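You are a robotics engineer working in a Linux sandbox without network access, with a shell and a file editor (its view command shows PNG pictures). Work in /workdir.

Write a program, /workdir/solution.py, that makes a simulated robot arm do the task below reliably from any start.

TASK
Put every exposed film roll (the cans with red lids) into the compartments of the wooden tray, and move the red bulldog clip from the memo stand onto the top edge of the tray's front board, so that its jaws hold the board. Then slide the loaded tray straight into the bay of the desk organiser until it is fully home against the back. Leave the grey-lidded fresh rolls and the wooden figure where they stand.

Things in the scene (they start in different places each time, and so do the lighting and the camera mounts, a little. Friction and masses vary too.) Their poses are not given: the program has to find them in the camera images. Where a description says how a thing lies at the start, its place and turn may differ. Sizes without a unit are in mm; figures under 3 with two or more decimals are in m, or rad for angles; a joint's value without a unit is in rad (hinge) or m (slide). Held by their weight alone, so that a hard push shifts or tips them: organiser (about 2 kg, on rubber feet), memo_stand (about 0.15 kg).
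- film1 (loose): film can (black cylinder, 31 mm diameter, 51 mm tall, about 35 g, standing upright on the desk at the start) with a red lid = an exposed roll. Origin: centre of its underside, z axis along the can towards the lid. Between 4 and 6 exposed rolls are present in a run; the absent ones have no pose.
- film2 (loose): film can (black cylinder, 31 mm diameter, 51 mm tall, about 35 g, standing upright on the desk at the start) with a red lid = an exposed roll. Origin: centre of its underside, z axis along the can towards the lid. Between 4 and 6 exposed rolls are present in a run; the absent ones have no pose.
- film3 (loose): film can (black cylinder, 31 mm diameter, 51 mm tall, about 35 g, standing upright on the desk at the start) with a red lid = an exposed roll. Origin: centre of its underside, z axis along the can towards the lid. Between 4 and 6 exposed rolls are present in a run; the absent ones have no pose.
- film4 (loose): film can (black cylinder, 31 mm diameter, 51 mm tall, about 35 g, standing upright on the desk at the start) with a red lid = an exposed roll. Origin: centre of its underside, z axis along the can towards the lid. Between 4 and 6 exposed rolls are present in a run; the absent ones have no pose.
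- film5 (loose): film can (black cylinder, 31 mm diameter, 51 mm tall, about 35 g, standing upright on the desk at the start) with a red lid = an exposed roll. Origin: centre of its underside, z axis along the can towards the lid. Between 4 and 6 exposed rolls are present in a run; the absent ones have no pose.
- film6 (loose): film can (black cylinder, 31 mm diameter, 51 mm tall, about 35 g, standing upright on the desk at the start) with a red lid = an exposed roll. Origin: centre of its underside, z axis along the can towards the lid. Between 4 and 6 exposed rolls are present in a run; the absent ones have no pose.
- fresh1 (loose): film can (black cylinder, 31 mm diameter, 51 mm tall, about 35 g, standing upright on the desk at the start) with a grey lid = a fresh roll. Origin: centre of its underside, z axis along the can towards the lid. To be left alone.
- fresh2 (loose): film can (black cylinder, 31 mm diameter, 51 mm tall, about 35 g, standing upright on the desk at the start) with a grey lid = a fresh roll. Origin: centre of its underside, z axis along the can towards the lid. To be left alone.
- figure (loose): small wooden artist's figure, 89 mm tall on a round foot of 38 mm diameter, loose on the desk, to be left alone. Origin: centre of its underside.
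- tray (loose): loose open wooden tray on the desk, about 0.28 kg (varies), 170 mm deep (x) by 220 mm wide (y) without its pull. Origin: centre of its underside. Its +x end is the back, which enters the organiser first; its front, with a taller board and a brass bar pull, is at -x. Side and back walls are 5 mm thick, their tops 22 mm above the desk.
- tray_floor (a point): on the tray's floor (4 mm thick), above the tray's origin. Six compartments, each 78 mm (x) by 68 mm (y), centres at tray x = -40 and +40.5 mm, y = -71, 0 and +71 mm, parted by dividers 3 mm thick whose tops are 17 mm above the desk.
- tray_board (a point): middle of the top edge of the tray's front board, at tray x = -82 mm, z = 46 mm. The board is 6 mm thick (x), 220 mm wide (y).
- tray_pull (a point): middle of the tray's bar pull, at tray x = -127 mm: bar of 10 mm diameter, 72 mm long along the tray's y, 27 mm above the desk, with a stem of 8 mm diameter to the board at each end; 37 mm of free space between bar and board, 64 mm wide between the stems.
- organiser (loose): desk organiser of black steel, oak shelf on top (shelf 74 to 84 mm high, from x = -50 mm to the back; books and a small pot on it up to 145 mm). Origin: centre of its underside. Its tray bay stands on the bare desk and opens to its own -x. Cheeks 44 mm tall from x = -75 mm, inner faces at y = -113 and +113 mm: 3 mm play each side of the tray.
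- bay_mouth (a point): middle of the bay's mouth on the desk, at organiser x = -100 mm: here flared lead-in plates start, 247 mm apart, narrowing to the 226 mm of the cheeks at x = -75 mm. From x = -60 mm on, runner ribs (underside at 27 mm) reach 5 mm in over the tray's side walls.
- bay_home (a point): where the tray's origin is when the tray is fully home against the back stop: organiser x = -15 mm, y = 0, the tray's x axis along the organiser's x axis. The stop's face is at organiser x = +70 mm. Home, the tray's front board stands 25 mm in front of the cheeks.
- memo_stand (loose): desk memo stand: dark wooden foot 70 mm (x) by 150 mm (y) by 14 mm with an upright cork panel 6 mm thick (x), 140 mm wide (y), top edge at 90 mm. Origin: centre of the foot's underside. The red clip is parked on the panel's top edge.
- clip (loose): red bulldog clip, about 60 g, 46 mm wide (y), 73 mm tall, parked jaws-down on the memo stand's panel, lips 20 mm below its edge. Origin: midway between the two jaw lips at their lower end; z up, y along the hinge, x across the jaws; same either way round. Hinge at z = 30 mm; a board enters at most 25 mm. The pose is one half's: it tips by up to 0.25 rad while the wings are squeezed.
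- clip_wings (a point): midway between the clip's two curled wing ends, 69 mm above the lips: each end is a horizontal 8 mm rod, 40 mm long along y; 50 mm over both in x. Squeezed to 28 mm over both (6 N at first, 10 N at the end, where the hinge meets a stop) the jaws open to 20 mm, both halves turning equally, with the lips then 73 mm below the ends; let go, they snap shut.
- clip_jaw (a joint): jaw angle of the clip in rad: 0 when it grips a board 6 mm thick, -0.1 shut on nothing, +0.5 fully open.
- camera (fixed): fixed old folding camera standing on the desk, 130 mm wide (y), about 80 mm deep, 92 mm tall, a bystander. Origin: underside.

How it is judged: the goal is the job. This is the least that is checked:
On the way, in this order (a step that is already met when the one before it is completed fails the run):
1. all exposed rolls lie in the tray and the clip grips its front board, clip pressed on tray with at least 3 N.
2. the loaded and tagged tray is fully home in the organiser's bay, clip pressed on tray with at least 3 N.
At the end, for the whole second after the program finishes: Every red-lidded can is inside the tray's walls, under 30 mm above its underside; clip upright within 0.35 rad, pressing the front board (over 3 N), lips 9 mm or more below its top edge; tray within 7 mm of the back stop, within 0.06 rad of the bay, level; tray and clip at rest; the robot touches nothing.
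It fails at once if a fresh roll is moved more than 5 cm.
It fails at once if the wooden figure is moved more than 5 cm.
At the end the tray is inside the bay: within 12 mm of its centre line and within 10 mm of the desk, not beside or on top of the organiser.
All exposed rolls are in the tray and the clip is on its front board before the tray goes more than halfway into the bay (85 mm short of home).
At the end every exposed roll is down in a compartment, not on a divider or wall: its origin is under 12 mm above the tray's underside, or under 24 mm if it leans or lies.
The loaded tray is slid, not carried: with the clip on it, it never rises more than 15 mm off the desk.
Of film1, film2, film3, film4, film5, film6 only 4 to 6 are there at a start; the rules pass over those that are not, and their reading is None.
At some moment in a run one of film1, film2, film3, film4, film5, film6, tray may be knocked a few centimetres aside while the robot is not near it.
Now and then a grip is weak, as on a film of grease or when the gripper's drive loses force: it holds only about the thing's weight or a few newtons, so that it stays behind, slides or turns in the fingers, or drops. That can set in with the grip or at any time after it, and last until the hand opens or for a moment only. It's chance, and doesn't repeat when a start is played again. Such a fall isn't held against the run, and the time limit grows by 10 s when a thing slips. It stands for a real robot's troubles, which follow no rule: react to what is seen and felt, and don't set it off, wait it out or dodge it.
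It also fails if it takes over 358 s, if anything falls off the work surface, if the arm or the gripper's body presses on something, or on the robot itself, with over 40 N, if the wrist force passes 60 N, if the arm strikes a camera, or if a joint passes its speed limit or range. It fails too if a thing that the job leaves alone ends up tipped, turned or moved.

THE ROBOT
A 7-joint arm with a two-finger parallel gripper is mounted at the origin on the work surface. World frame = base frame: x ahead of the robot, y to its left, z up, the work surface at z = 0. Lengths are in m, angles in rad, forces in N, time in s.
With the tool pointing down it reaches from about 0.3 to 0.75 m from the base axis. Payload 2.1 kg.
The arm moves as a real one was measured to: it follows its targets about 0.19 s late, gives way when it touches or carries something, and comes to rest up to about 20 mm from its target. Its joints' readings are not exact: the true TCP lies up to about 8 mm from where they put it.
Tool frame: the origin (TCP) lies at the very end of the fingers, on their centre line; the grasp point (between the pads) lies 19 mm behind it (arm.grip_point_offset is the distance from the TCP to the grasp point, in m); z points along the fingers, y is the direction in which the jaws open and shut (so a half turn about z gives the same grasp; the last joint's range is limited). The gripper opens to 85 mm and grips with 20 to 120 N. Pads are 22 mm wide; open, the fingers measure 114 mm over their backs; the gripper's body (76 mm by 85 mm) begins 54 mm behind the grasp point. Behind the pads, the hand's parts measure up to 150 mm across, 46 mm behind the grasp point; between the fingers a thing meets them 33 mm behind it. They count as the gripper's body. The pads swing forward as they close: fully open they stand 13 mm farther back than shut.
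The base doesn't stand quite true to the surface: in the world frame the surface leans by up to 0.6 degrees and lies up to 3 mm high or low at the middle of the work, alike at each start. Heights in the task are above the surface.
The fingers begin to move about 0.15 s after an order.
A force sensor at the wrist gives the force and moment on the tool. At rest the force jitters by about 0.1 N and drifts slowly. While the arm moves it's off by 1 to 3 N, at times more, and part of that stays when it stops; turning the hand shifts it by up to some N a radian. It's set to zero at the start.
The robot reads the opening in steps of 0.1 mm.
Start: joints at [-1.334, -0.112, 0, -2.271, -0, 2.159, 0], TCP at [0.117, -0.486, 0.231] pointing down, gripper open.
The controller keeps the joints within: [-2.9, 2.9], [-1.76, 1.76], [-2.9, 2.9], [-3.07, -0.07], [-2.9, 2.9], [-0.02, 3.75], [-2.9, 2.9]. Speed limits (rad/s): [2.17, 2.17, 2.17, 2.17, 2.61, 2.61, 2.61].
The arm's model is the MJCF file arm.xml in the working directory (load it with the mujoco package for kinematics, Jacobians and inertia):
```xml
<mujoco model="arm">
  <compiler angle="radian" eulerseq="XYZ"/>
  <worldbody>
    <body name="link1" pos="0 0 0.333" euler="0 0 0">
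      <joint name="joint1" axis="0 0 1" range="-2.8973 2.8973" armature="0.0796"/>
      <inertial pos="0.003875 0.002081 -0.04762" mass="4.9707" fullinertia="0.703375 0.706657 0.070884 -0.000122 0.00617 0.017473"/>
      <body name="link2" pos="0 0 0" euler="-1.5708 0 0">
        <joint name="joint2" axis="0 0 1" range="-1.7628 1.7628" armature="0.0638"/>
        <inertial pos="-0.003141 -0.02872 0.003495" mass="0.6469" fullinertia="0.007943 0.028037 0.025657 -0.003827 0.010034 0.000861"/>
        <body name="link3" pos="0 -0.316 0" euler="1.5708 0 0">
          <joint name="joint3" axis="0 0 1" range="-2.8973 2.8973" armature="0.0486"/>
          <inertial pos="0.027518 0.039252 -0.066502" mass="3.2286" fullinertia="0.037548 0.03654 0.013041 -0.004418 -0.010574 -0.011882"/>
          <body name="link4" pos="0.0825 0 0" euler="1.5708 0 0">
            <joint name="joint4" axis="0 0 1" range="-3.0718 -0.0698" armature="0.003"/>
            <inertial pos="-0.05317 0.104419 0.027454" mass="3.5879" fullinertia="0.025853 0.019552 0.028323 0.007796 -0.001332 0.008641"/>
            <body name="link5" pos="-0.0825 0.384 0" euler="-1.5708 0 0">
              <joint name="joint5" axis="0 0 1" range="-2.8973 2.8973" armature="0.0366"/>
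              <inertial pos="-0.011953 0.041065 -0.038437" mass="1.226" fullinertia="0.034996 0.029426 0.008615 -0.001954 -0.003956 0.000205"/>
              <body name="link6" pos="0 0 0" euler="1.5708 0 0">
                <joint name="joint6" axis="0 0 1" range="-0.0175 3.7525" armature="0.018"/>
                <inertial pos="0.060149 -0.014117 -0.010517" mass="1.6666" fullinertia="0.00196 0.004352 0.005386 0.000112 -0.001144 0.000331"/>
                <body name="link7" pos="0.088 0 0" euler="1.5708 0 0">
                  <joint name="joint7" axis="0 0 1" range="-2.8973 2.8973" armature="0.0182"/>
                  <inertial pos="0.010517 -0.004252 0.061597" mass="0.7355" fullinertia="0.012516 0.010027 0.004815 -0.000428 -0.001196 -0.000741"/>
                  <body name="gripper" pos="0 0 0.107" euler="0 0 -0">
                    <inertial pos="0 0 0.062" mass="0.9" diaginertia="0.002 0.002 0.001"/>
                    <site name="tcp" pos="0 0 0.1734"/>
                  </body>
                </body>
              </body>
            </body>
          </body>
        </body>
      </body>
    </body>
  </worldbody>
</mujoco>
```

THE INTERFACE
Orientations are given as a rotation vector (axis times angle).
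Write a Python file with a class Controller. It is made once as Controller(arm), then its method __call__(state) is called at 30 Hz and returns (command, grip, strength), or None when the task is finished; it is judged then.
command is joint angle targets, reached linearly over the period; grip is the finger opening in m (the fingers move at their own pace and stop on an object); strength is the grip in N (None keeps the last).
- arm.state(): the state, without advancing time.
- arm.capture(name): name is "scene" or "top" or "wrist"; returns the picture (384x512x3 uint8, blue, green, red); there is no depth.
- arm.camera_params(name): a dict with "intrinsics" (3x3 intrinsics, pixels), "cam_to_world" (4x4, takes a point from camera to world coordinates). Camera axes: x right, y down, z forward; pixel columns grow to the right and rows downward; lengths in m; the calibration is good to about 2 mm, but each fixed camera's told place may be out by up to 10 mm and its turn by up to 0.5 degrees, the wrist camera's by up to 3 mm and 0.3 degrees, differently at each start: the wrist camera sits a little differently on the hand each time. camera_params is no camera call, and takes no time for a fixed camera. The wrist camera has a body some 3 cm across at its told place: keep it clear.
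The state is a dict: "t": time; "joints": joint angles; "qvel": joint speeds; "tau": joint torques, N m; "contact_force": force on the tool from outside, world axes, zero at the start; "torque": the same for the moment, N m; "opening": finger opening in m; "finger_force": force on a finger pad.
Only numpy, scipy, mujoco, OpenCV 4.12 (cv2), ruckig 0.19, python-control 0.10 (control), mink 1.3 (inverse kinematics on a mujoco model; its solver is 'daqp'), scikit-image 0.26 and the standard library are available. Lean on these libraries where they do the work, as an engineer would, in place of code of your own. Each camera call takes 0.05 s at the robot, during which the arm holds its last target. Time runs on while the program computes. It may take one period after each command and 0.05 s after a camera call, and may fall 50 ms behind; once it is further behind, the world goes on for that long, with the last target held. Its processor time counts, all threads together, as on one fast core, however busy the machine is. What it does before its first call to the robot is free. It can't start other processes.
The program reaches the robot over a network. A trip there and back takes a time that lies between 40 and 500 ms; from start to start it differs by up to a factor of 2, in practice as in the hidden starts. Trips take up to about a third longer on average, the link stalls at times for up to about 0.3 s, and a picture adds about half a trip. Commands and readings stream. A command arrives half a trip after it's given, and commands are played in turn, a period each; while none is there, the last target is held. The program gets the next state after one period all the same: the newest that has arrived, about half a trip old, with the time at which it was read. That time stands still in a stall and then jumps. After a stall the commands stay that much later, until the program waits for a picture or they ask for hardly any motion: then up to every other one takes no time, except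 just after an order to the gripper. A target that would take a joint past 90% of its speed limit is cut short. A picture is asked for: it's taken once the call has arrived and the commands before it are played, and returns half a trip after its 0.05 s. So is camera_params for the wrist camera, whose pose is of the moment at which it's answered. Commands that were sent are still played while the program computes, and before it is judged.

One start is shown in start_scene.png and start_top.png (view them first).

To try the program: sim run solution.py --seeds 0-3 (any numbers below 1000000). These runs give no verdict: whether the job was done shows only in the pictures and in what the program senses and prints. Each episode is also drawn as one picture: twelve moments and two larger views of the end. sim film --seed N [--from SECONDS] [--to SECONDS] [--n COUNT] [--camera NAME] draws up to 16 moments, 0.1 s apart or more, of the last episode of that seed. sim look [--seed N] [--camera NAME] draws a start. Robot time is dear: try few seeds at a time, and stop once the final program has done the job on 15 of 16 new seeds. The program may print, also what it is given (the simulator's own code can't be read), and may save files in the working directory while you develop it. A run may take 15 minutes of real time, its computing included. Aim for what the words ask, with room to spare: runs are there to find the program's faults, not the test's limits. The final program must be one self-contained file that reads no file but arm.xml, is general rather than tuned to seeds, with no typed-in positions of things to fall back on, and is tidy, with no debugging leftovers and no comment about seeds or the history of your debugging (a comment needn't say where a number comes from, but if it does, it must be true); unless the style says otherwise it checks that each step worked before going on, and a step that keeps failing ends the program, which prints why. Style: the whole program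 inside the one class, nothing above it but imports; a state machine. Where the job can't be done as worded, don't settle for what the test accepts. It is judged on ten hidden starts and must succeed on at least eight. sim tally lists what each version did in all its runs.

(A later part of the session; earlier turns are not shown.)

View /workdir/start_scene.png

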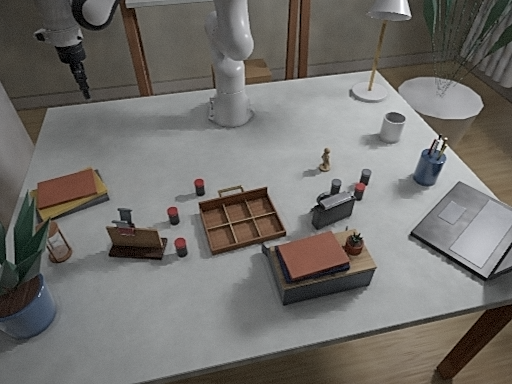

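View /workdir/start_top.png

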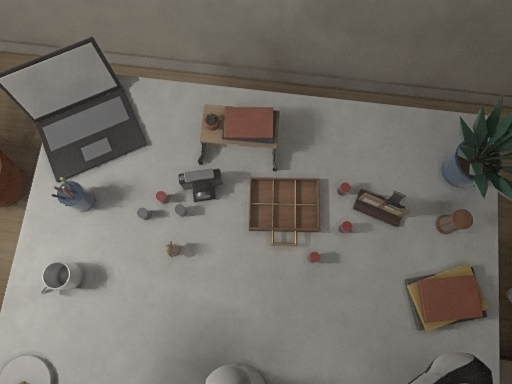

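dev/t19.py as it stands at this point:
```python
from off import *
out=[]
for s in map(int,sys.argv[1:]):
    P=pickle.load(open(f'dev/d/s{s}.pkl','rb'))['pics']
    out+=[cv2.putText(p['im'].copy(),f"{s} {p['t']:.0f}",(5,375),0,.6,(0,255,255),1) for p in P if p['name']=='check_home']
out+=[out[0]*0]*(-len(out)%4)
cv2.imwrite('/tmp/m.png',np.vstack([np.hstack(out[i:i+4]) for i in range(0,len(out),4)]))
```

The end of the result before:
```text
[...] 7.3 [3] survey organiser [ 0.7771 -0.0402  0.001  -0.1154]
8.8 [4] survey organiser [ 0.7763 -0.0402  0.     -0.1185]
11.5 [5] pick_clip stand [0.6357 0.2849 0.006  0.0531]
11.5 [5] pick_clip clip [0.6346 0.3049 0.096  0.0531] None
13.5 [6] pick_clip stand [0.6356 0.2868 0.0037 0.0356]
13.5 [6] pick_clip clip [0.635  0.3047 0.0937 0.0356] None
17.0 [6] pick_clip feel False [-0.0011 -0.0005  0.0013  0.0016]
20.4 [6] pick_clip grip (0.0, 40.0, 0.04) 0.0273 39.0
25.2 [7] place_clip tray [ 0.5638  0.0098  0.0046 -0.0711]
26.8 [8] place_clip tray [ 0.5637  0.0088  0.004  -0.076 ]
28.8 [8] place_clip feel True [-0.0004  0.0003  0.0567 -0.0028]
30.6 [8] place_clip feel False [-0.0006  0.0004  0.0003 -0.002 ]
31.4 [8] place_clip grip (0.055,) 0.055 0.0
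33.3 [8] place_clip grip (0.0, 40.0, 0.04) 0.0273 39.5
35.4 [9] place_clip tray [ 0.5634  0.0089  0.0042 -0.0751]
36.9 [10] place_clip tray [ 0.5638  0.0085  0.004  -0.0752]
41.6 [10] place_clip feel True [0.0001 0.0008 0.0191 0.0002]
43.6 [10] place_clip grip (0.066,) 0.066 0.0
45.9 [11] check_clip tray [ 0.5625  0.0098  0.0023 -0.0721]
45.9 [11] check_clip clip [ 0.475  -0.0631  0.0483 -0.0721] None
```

```bash
cd /workdir && awk 'length>120{print FNR": "$0}' solution.py; grep -n -i "dbg\|seed\|debug" solution.py; md5sum solution.py; sim run solution.py --seeds 100-103
```

```text
6614a7094d746ab9fabaa23e86b089f4  solution.py
seed 100: ran (199.21 s, 2.62 s of it while the program computed)
  peaks (forces smoothed over 0.04 s; joint_speed as a share of its limit): {'wrist_N': 15.92, 'joint_speed': 0.67}
  printed:
       8.9 s  survey: 4 exposed rolls to load
      31.4 s  place_roll: 1 in the tray
      53.1 s  place_roll: 2 in the tray
      75.5 s  place_roll: 3 in the tray
      98.1 s  place_roll: 4 in the tray
     133.7 s  check_clip: the clip is on the front board
     136.5 s  check_lane: the tray is -5.1 mm and 0.240 rad off the bay's line
     161.8 s  check_lane: the tray is -0.5 mm and -0.004 rad off the bay's line
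     170.7 s  push_home: the grip is weak, gripping again
     173.5 s  push_home: the grip is weak, gripping again
     195.8 s  check_home: the tray is 1.6 mm from the back stop
     197.2 s  check_home: done
seed 101: ran (204.67 s, 2.66 s of it while the program computed)
  peaks (forces smoothed over 0.04 s; joint_speed as a share of its limit): {'wrist_N': 14.94, 'joint_speed': 0.65}
  printed:
       7.8 s  survey: 5 exposed rolls to load
      28.8 s  place_roll: 1 in the tray
      48.8 s  place_roll: 2 in the tray
      69.8 s  place_roll: 3 in the tray
      90.8 s  place_roll: 4 in the tray
     112.2 s  place_roll: 5 in the tray
     148.9 s  check_clip: the clip is on the front board
     151.8 s  check_lane: the tray is -29.8 mm and -0.331 rad off the bay's line
     175.8 s  check_lane: the tray is -1.1 mm and -0.009 rad off the bay's line
     201.5 s  check_home: the tray is 0.8 mm from the back stop
     203.1 s  check_home: done
seed 102: ran (184.72 s, 2.48 s of it while the program computed)
  peaks (forces smoothed over 0.04 s; joint_speed as a share of its limit): {'wrist_N': 13.5, 'joint_speed': 0.53}
  printed:
       8.7 s  survey: 4 exposed rolls to load
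      29.9 s  place_roll: 1 in the tray
      50.9 s  place_roll: 2 in the tray
      73.8 s  place_roll: 3 in the tray
      95.8 s  place_roll: 4 in the tray
     128.0 s  check_clip: the clip is on the front board
     130.8 s  check_lane: the tray is 47.5 mm and 0.289 rad off the bay's line
     154.4 s  check_lane: the tray is -0.1 mm and 0.001 rad off the bay's line
     181.3 s  check_home: the tray is 1.4 mm from the back stop
     183.1 s  check_home: done
seed 103: ran (214.62 s, 3.03 s of it while the program computed)
  peaks (forces smoothed over 0.04 s; joint_speed as a share of its limit): {'wrist_N': 14.55, 'joint_speed': 0.69}
  printed:
      10.2 s  survey: 5 exposed rolls to load
      31.0 s  place_roll: 1 in the tray
      54.9 s  place_roll: 2 in the tray
      77.0 s  place_roll: 3 in the tray
      99.4 s  place_roll: 4 in the tray
     121.9 s  place_roll: 5 in the tray
     155.3 s  check_clip: the clip is on the front board
     158.2 s  check_lane: the tray is -45.4 mm and -0.048 rad off the bay's line
     182.9 s  check_lane: the tray is -2.6 mm and -0.014 rad off the bay's line
     191.7 s  push_home: the grip is weak, gripping again
     211.6 s  check_home: the tray is 1.8 mm from the back stop
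     213.0 s  check_home: done
seed 100 drawn, picture: /workdir/pics/film_39_100.png
seed 101 drawn, picture: /workdir/pics/film_39_101.png
seed 102 drawn, picture: /workdir/pics/film_39_102.png
seed 103 drawn, picture: /workdir/pics/film_39_103.png
4 run
```

View /workdir/pics/film_39_100.png

```bash
cd /workdir && cat > dev/ends.py <<'EOF'
import sys,glob,cv2,numpy as np
rows=[]
for s in sys.argv[1:]:
    f=max(glob.glob(f'pics/film_*_{s}.png'),key=lambda n:int(n.split('_')[1]));im=cv2.imread(f)
    a=cv2.resize(im[:225,:300],(600,450),interpolation=cv2.INTER_CUBIC);b=cv2.resize(im[450:675,900:],(600,450),interpolation=cv2.INTER_CUBIC)
    r=np.hstack([a,b,im[675:1125,:600]]);cv2.putText(r,s,(5,440),0,1,(0,255,255),2);rows.append(r)
cv2.imwrite('/tmp/m.png',np.vstack(rows))
EOF
python dev/ends.py 100 101 102 103
```

View /tmp/m.png

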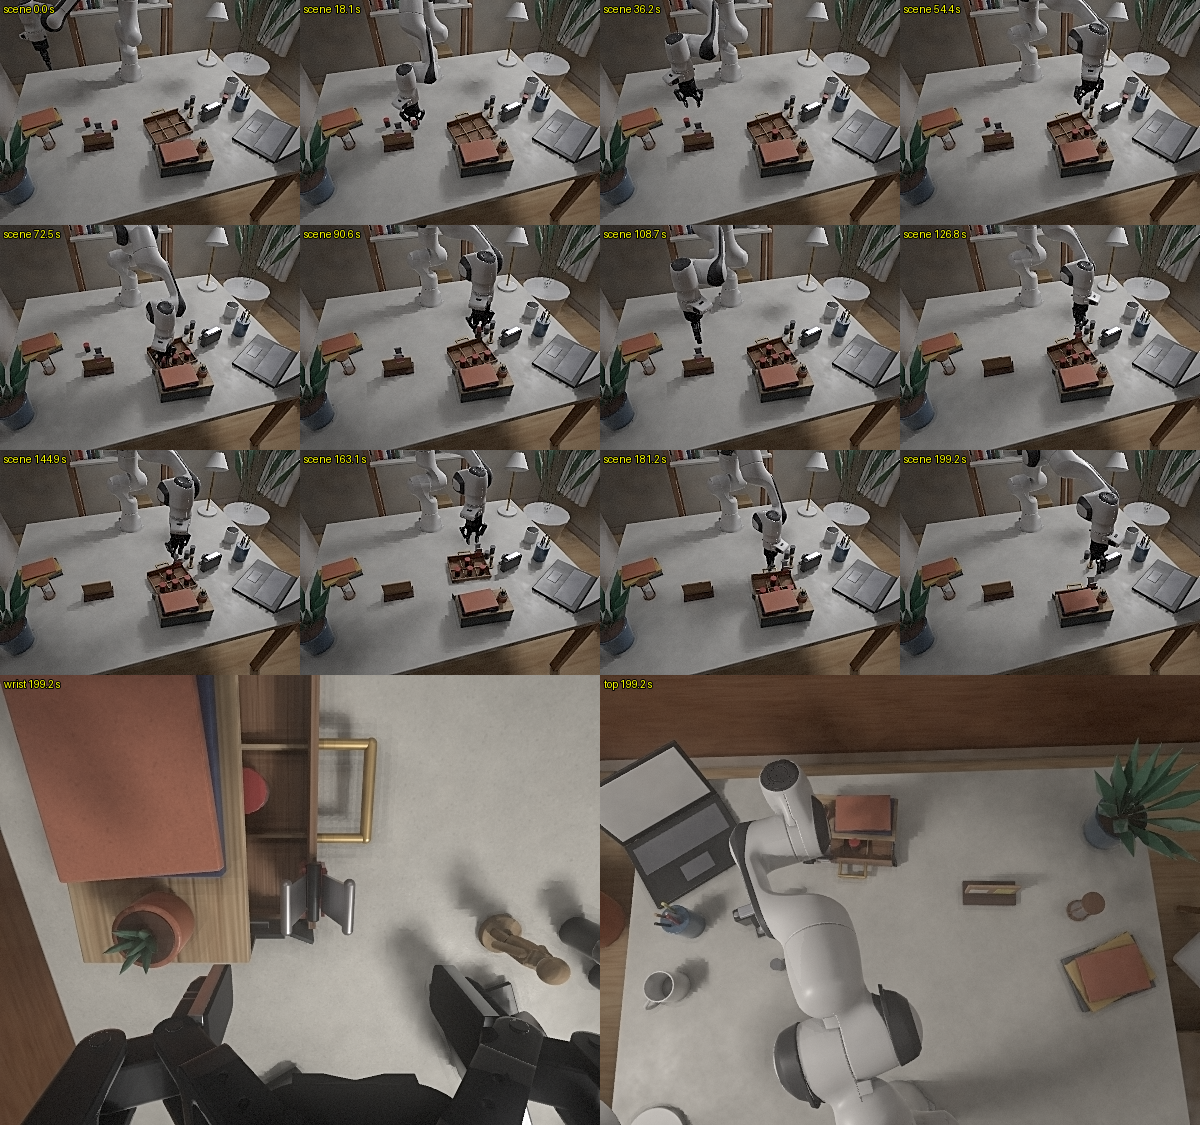

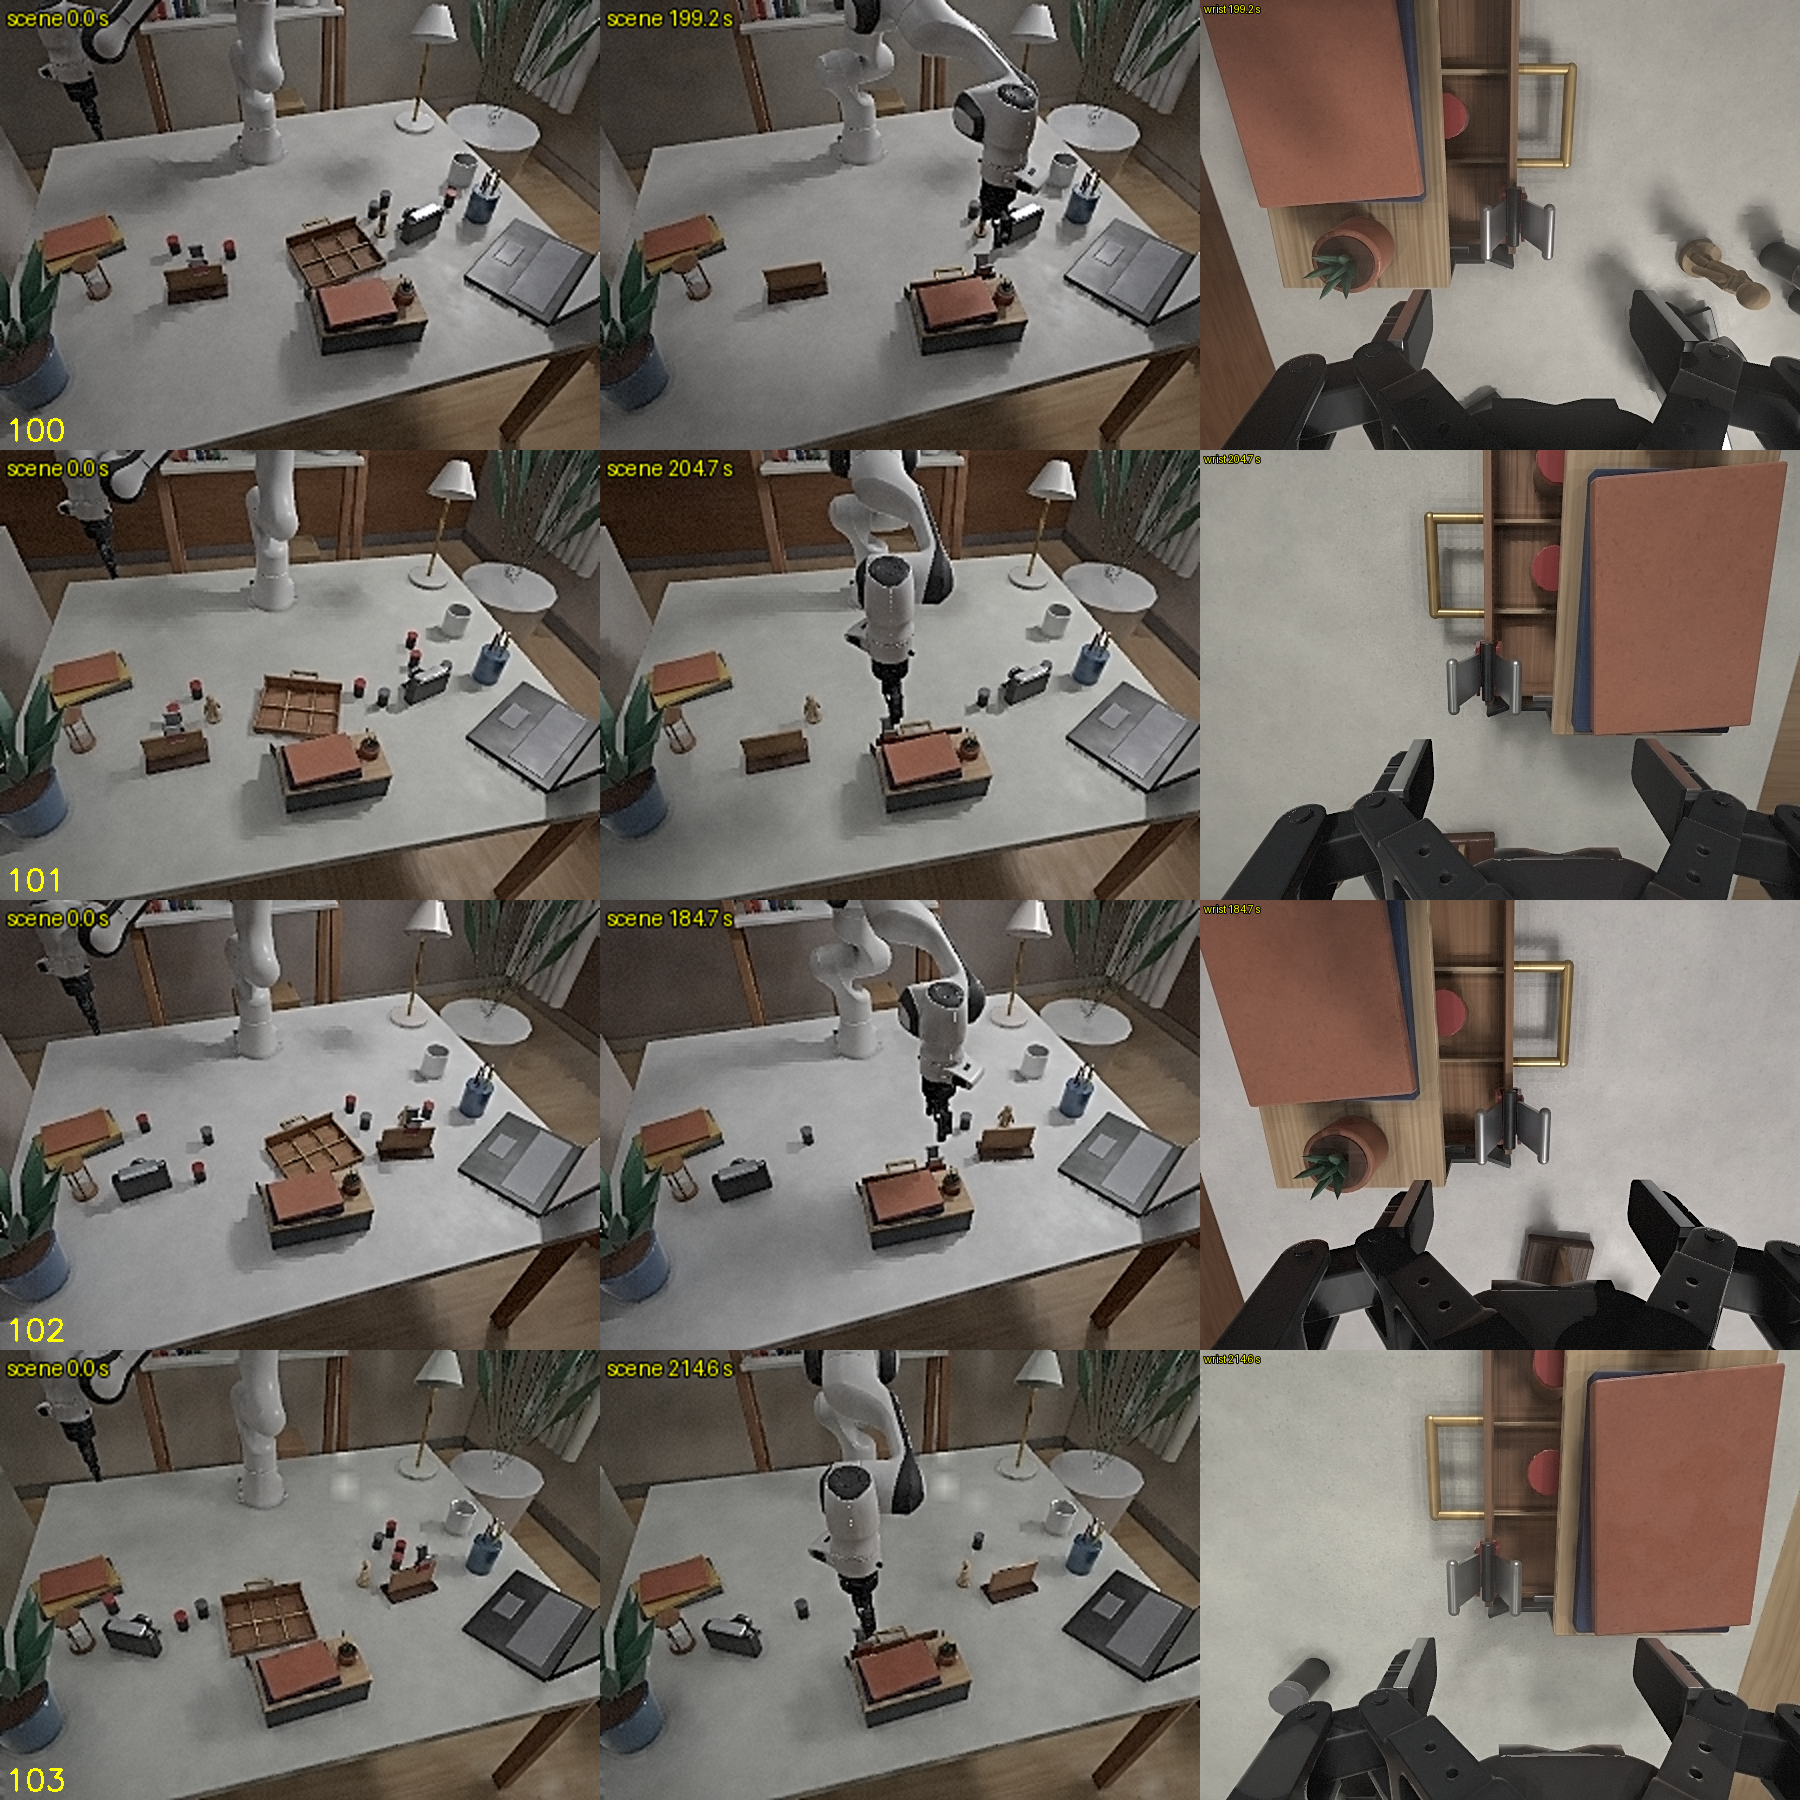

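```bash
cd /workdir && sim run solution.py --seeds 104-107; python dev/ends.py 104 105 106 107; sim tally | tail -2
```

View /tmp/m.png

```text
seed 104: ran (229.62 s, 3.43 s of it while the program computed)
  peaks (forces smoothed over 0.04 s; joint_speed as a share of its limit): {'wrist_N': 15.29, 'joint_speed': 0.66}
  printed:
       8.3 s  survey: 6 exposed rolls to load
      28.4 s  place_roll: 1 in the tray
      50.9 s  place_roll: 2 in the tray
      70.8 s  place_roll: 3 in the tray
      91.6 s  place_roll: 4 in the tray
     112.4 s  place_roll: 5 in the tray
     134.8 s  place_roll: 6 in the tray
     174.2 s  check_clip: the clip is on the front board
     177.0 s  check_lane: the tray is 6.7 mm and 0.086 rad off the bay's line
     200.5 s  check_lane: the tray is 1.3 mm and 0.007 rad off the bay's line
     226.3 s  check_home: the tray is 1.2 mm from the back stop
     228.0 s  check_home: done
seed 105: ran (224.82 s, 4.68 s of it while the program computed)
  peaks (forces smoothed over 0.04 s; joint_speed as a share of its limit): {'wrist_N': 14.75, 'joint_speed': 0.54}
  printed:
       8.1 s  survey: 6 exposed rolls to load
      28.4 s  place_roll: 1 in the tray
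      49.0 s  place_roll: 2 in the tray
      69.9 s  place_roll: 3 in the tray
      91.5 s  place_roll: 4 in the tray
     113.3 s  place_roll: 5 in the tray
     136.9 s  place_roll: 6 in the tray
     169.8 s  check_clip: the clip is on the front board
     172.6 s  check_lane: the tray is 11.0 mm and 0.231 rad off the bay's line
     196.0 s  check_lane: the tray is -0.4 mm and 0.003 rad off the bay's line
     221.6 s  check_home: the tray is 2.0 mm from the back stop
     223.2 s  check_home: done
seed 106: ran (224.45 s, 3.55 s of it while the program computed)
  peaks (forces smoothed over 0.04 s; joint_speed as a share of its limit): {'wrist_N': 15.72, 'joint_speed': 0.55}
  printed:
       8.7 s  survey: 6 exposed rolls to load
      29.2 s  place_roll: 1 in the tray
      50.5 s  place_roll: 2 in the tray
      70.6 s  place_roll: 3 in the tray
      93.9 s  place_roll: 4 in the tray
     115.1 s  place_roll: 5 in the tray
     137.0 s  place_roll: 6 in the tray
     167.3 s  check_clip: the clip is on the front board
     170.0 s  check_lane: the tray is -11.2 mm and -0.250 rad off the bay's line
     194.3 s  check_lane: the tray is -2.8 mm and -0.016 rad off the bay's line
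     221.4 s  check_home: the tray is 2.1 mm from the back stop
     222.9 s  check_home: done
seed 107: ran (183.26 s, 2.45 s of it while the program computed)
  peaks (forces smoothed over 0.04 s; joint_speed as a share of its limit): {'wrist_N': 16.5, 'joint_speed': 0.55}
  printed:
       8.3 s  survey: 4 exposed rolls to load
      29.1 s  place_roll: 1 in the tray
      50.1 s  place_roll: 2 in the tray
      72.3 s  place_roll: 3 in the tray
      93.8 s  place_roll: 4 in the tray
     126.8 s  check_clip: the clip is on the front board
     129.5 s  check_lane: the tray is 24.1 mm and 0.431 rad off the bay's line
     154.2 s  check_lane: the tray is -0.4 mm and 0.003 rad off the bay's line
     180.2 s  check_home: the tray is 1.6 mm from the back stop
     181.7 s  check_home: done
seed 104 drawn, picture: /workdir/pics/film_43_104.png
seed 105 drawn, picture: /workdir/pics/film_43_105.png
seed 106 drawn, picture: /workdir/pics/film_43_106.png
seed 107 drawn, picture: /workdir/pics/film_43_107.png
4 run
version 19, dev/run.py: 1 runs, on seeds 11; peak wrist force 5 N, highest fall 0 mm, largest shift of a thing to be left alone 0 mm
version 20, solution.py as it stands: 8 runs, on seeds 100-107; peak wrist force 16 N, highest fall 0 mm, largest shift of a thing to be left alone 7 mm
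```

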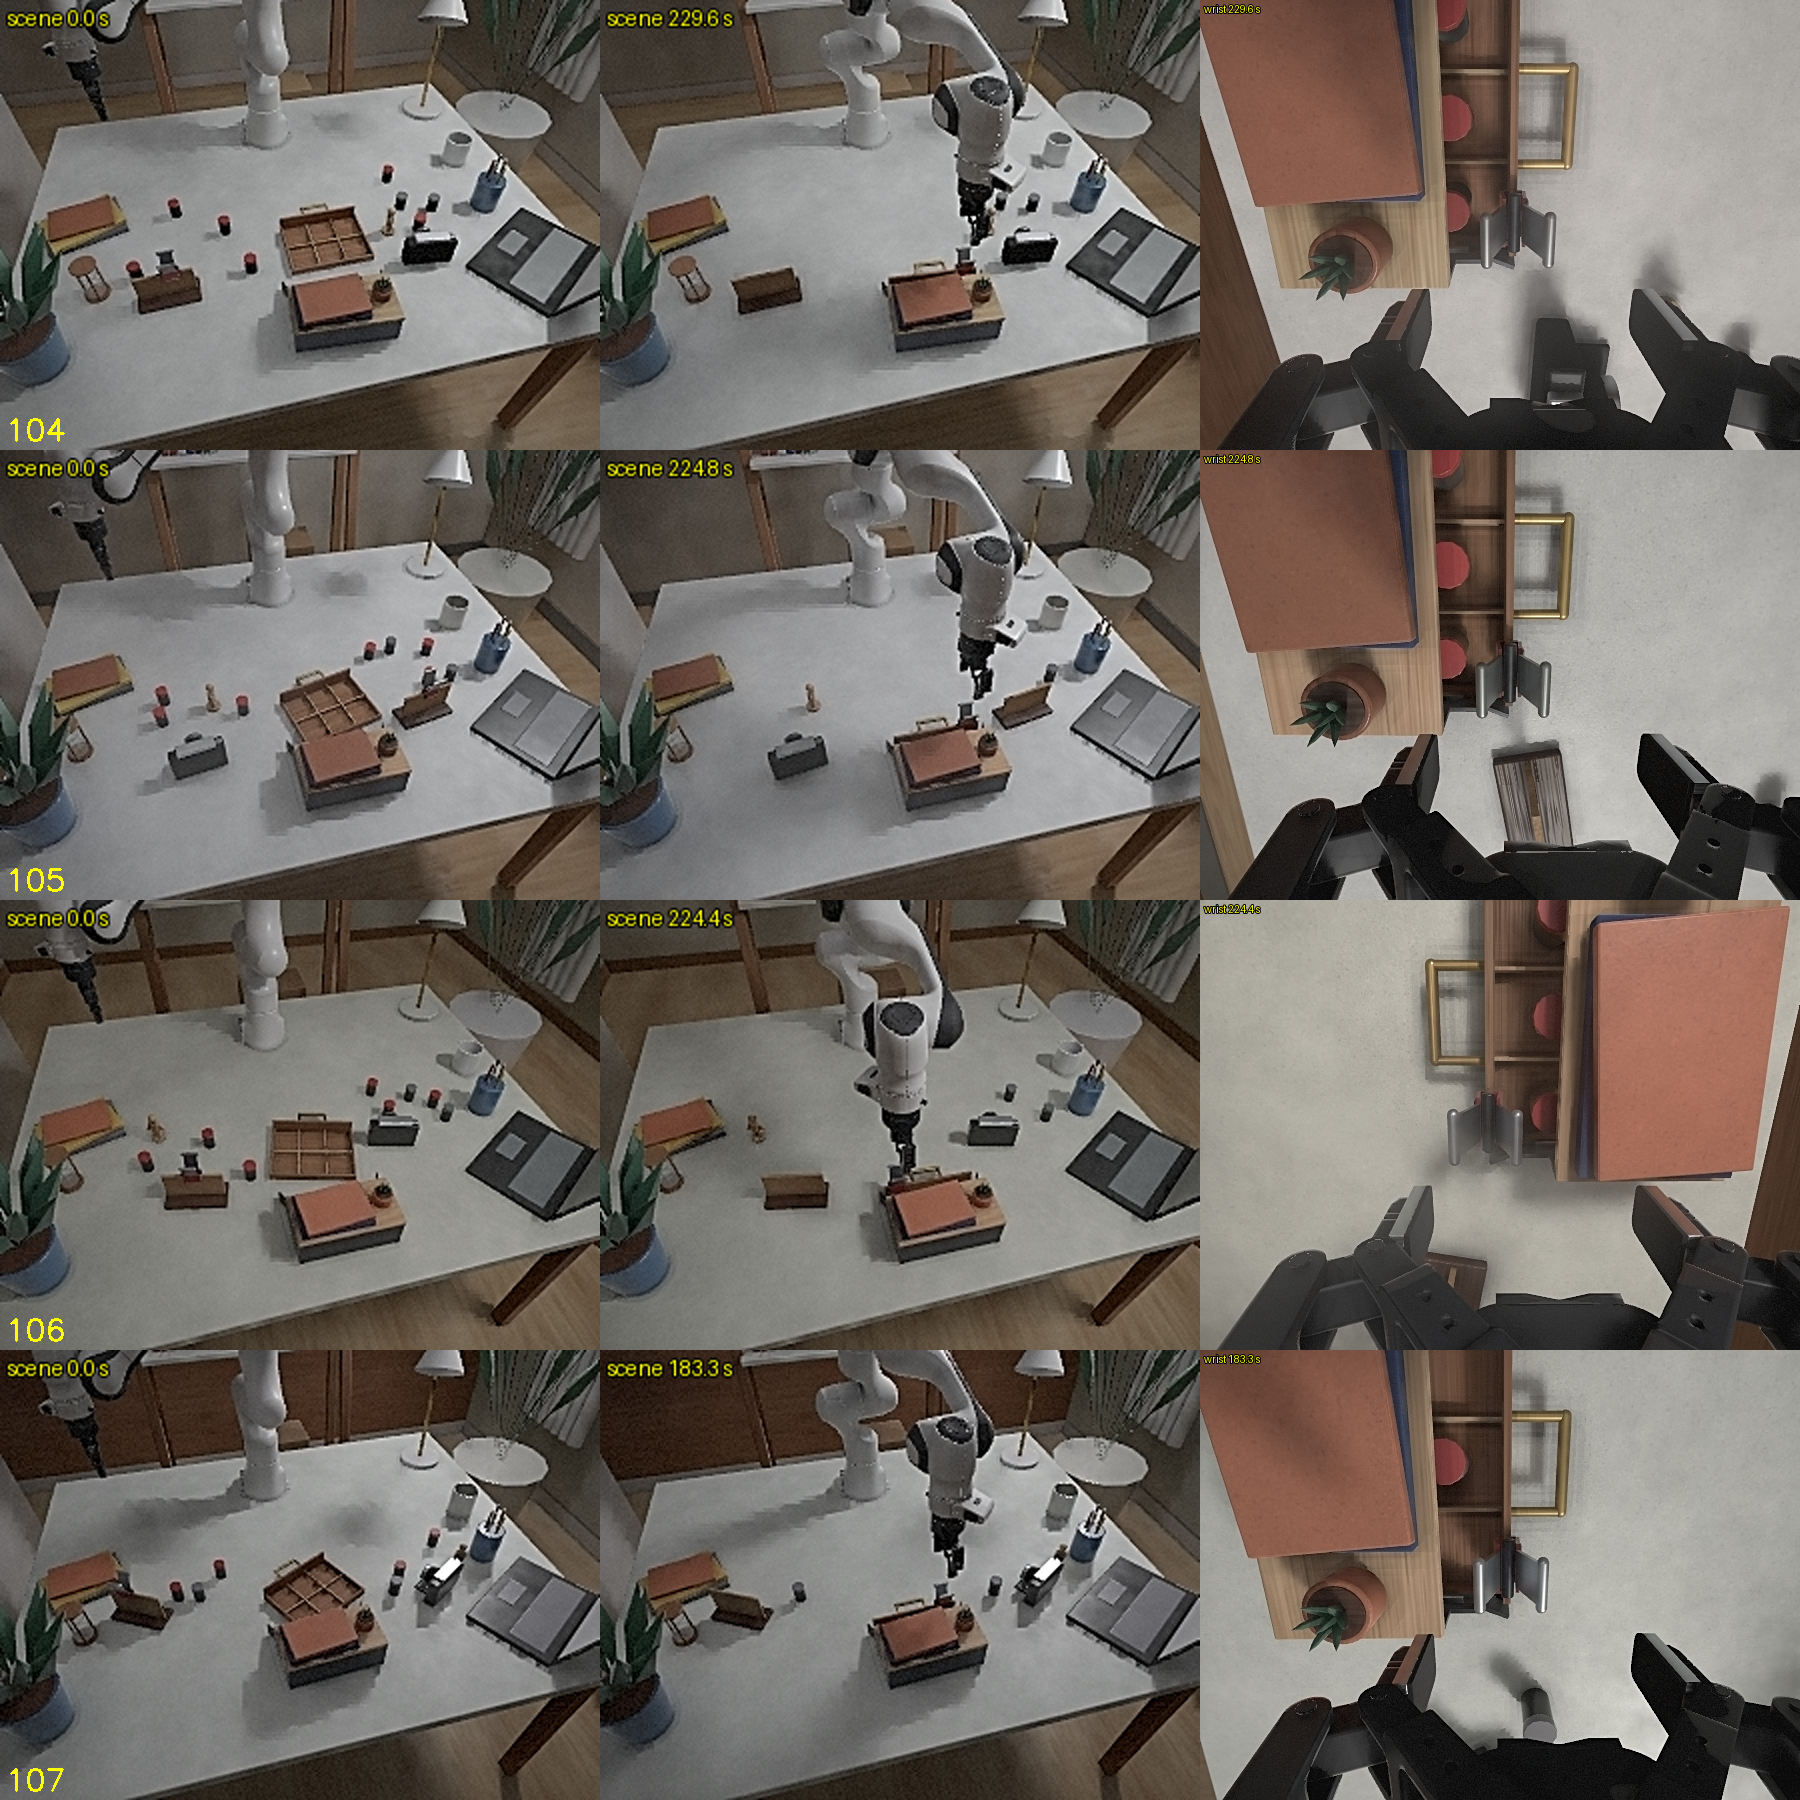

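```bash
cd /workdir && sim tally | tail -12; sim film --seed 100 --camera scene --from 0 --to 199 --n 2; python -c "
import cv2,glob,os
f=max(glob.glob('pics/*.png'),key=os.path.getmtime);print(f,cv2.imread(f).shape)"
```

```text
version 9, dev/run.py: 4 runs, on seeds 5-8; peak wrist force 60 N, highest fall 589 mm, largest shift of a thing to be left alone 117 mm
version 10, dev/run.py: 2 runs, on seeds 5,7; peak wrist force 11 N, highest fall 116 mm, largest shift of a thing to be left alone 1 mm
version 11, dev/run.py: 2 runs, on seeds 9-10; peak wrist force 11 N, highest fall 0 mm, largest shift of a thing to be left alone 1 mm
version 12, dev/run.py: 1 runs, on seeds 20; peak wrist force 6 N, highest fall 0 mm, largest shift of a thing to be left alone 0 mm
version 13, dev/run.py: 4 runs, on seeds 13-14,20,36; peak wrist force 16 N, highest fall 0 mm, largest shift of a thing to be left alone 2 mm
version 14, dev/run.py: 2 runs, on seeds 13,51; peak wrist force 15 N, highest fall 0 mm, largest shift of a thing to be left alone 1 mm
version 15, dev/run.py: 1 runs, on seeds 9; peak wrist force 11 N, highest fall 0 mm, largest shift of a thing to be left alone 2 mm
version 16, dev/run.py: 1 runs, on seeds 13; peak wrist force 13 N, highest fall 0 mm, largest shift of a thing to be left alone 0 mm
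version 17, dev/run.py: 1 runs, on seeds 13; peak wrist force 2 N, highest fall 0 mm, largest shift of a thing to be left alone 0 mm
version 18, dev/run.py: 2 runs, on seeds 13,36; peak wrist force 15 N, highest fall 0 mm, largest shift of a thing to be left alone 0 mm
version 19, dev/run.py: 1 runs, on seeds 11; peak wrist force 5 N, highest fall 0 mm, largest shift of a thing to be left alone 0 mm
version 20, solution.py as it stands: 8 runs, on seeds 100-107; peak wrist force 16 N, highest fall 0 mm, largest shift of a thing to be left alone 7 mm
picture: /workdir/pics/part_1_100.png
pics/part_1_100.png (450, 1200, 3)
```

```bash
cd /workdir && cat > dev/diff.py <<'EOF'
import sys,subprocess,re,cv2,numpy as np
out=[]
for s in sys.argv[1:]:
    t=subprocess.run(f'sim film --seed {s} --camera scene --n 2'.split(),capture_output=True,text=True).stdout
    im=cv2.imread(re.search(r'/\S+png',t).group(0));a,b=im[:,:600],im[:,600:]
    g=lambda x:cv2.cvtColor(x,cv2.COLOR_BGR2GRAY)
    r=cv2.resize(np.dstack([g(b),g(b),g(a)])[140:380,60:510],None,fx=2,fy=2,interpolation=cv2.INTER_CUBIC);cv2.putText(r,s,(5,30),0,1,(0,255,255),2);out.append(r)
out+=[out[0]*0]*(len(out)%2)
cv2.imwrite('/tmp/m.png',np.vstack([np.hstack(out[i:i+2]) for i in range(0,len(out),2)]))
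EOF
python dev/diff.py 100 101 102 103 104 105 106 107
```

View /tmp/m.png

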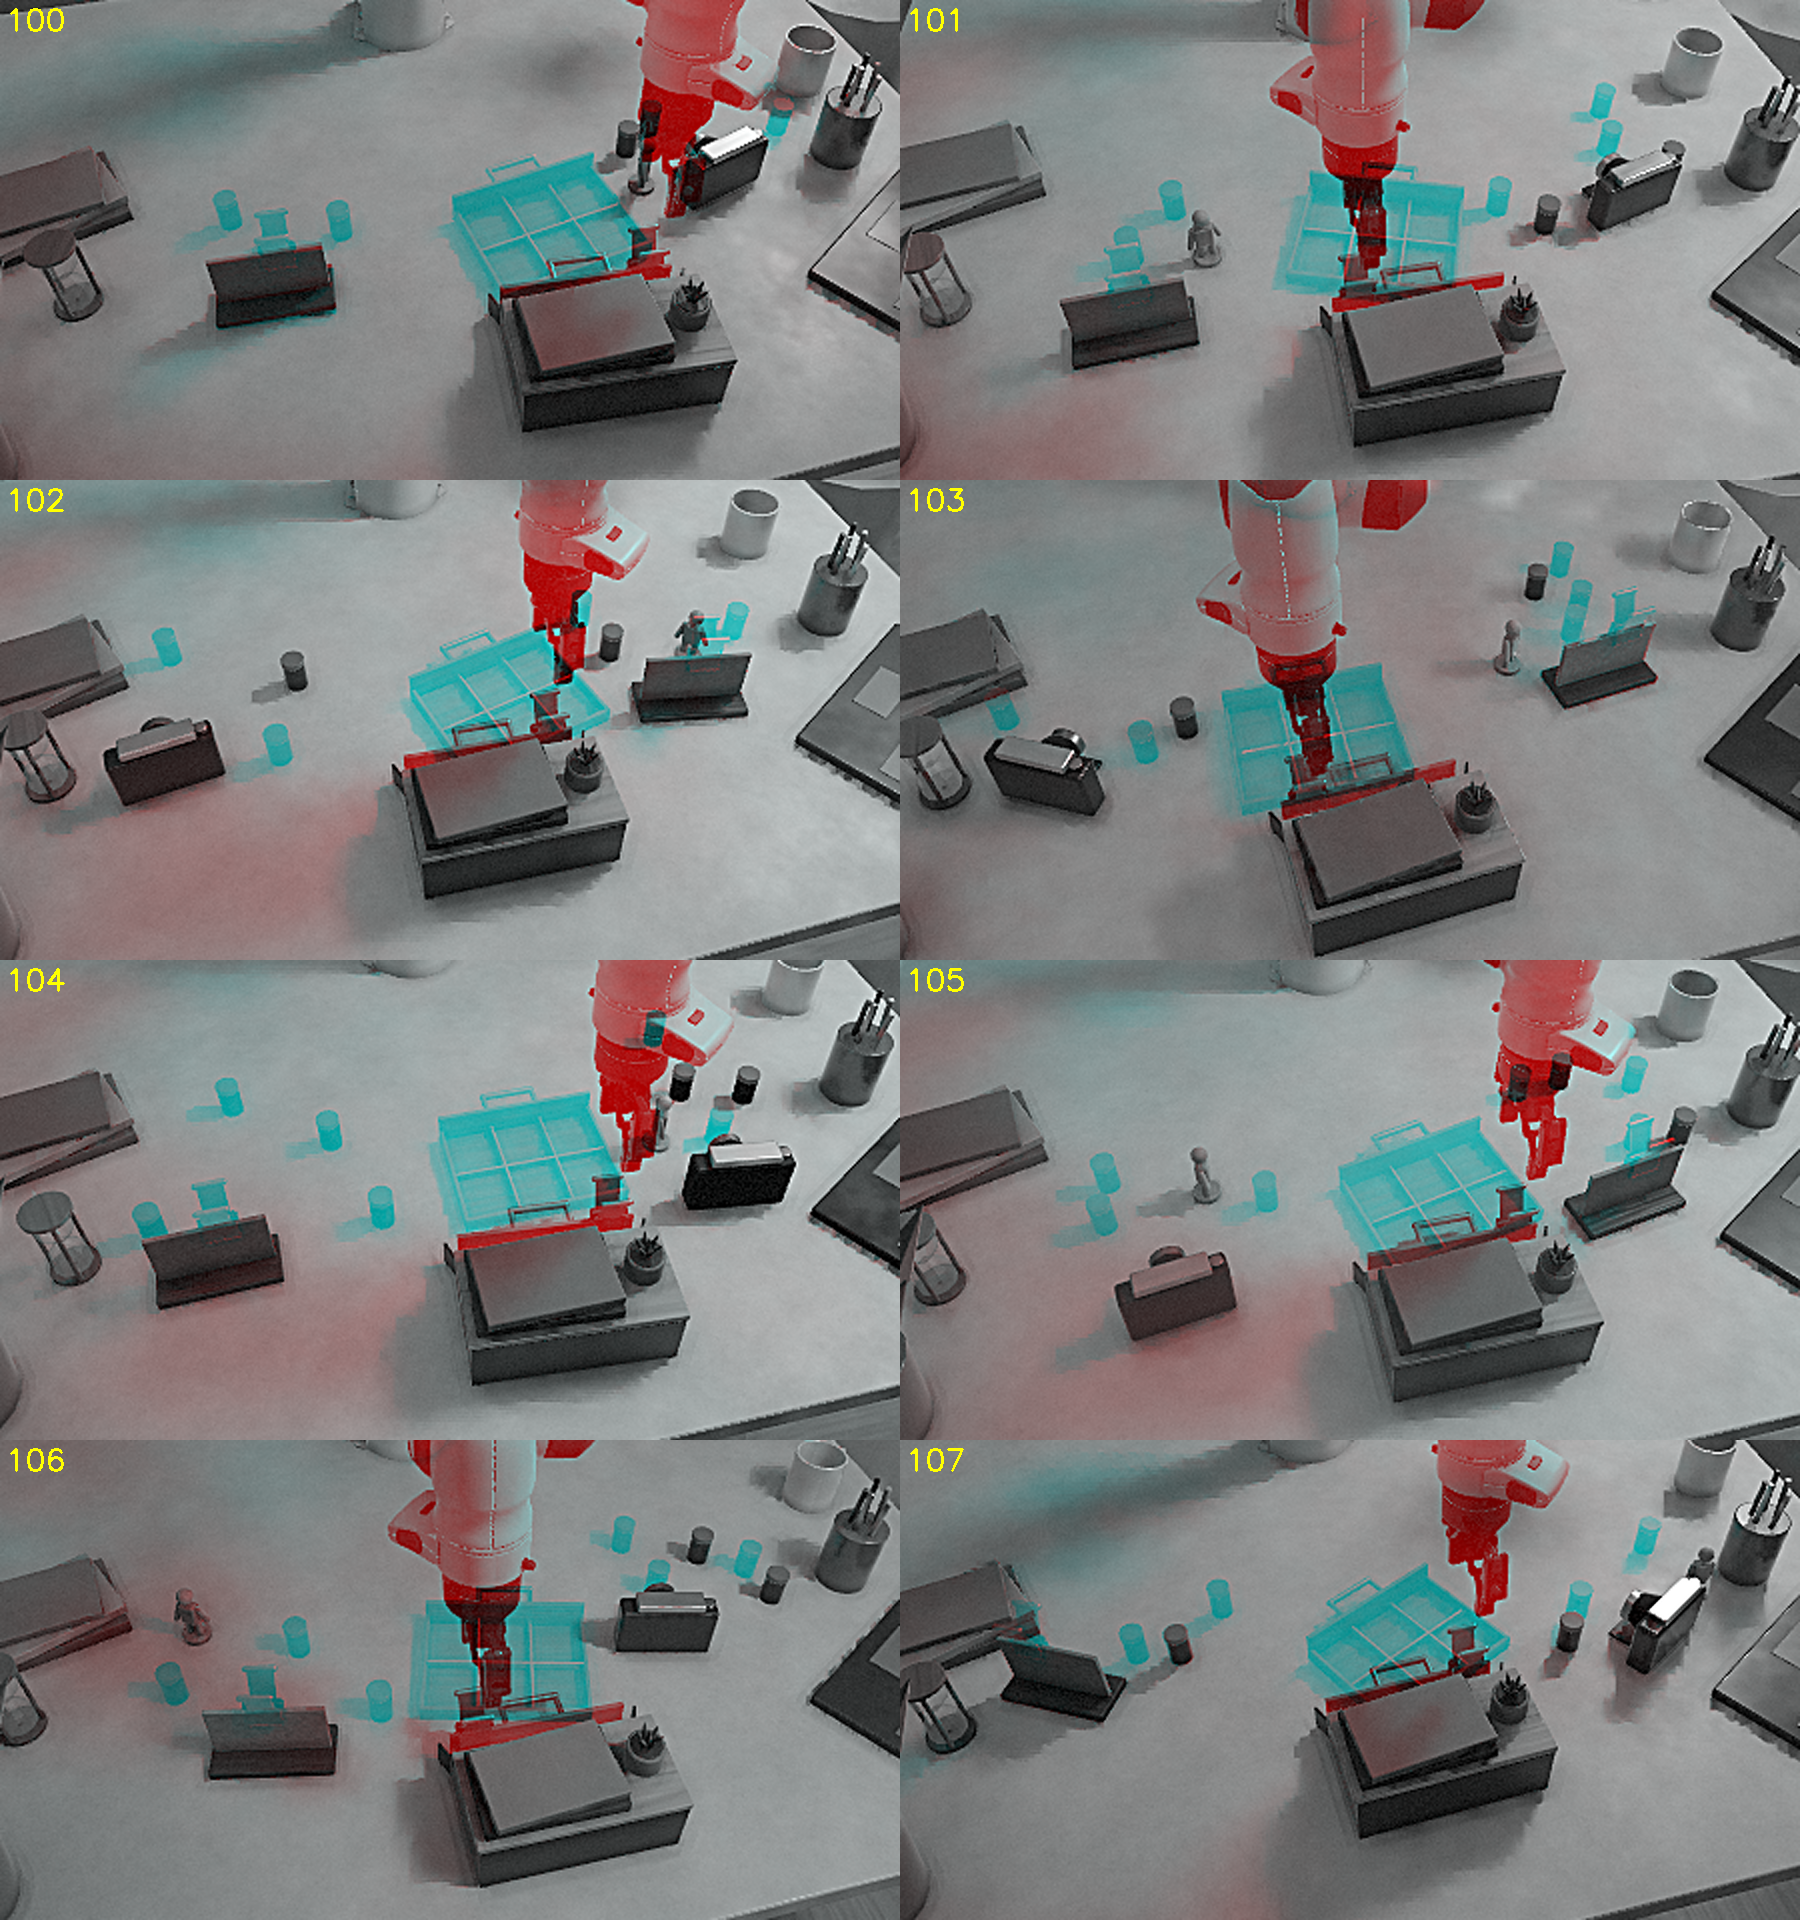

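```bash
cd /workdir && sim film --seed 100 --camera wrist --from 104 --to 120 --n 16;  sim film --seed 100 --camera scene --from 76 --to 122 --n 12
```

```text
picture: /workdir/pics/part_10_100.png
picture: /workdir/pics/part_11_100.png
```

View /workdir/pics/part_10_100.png

View /workdir/pics/part_11_100.png

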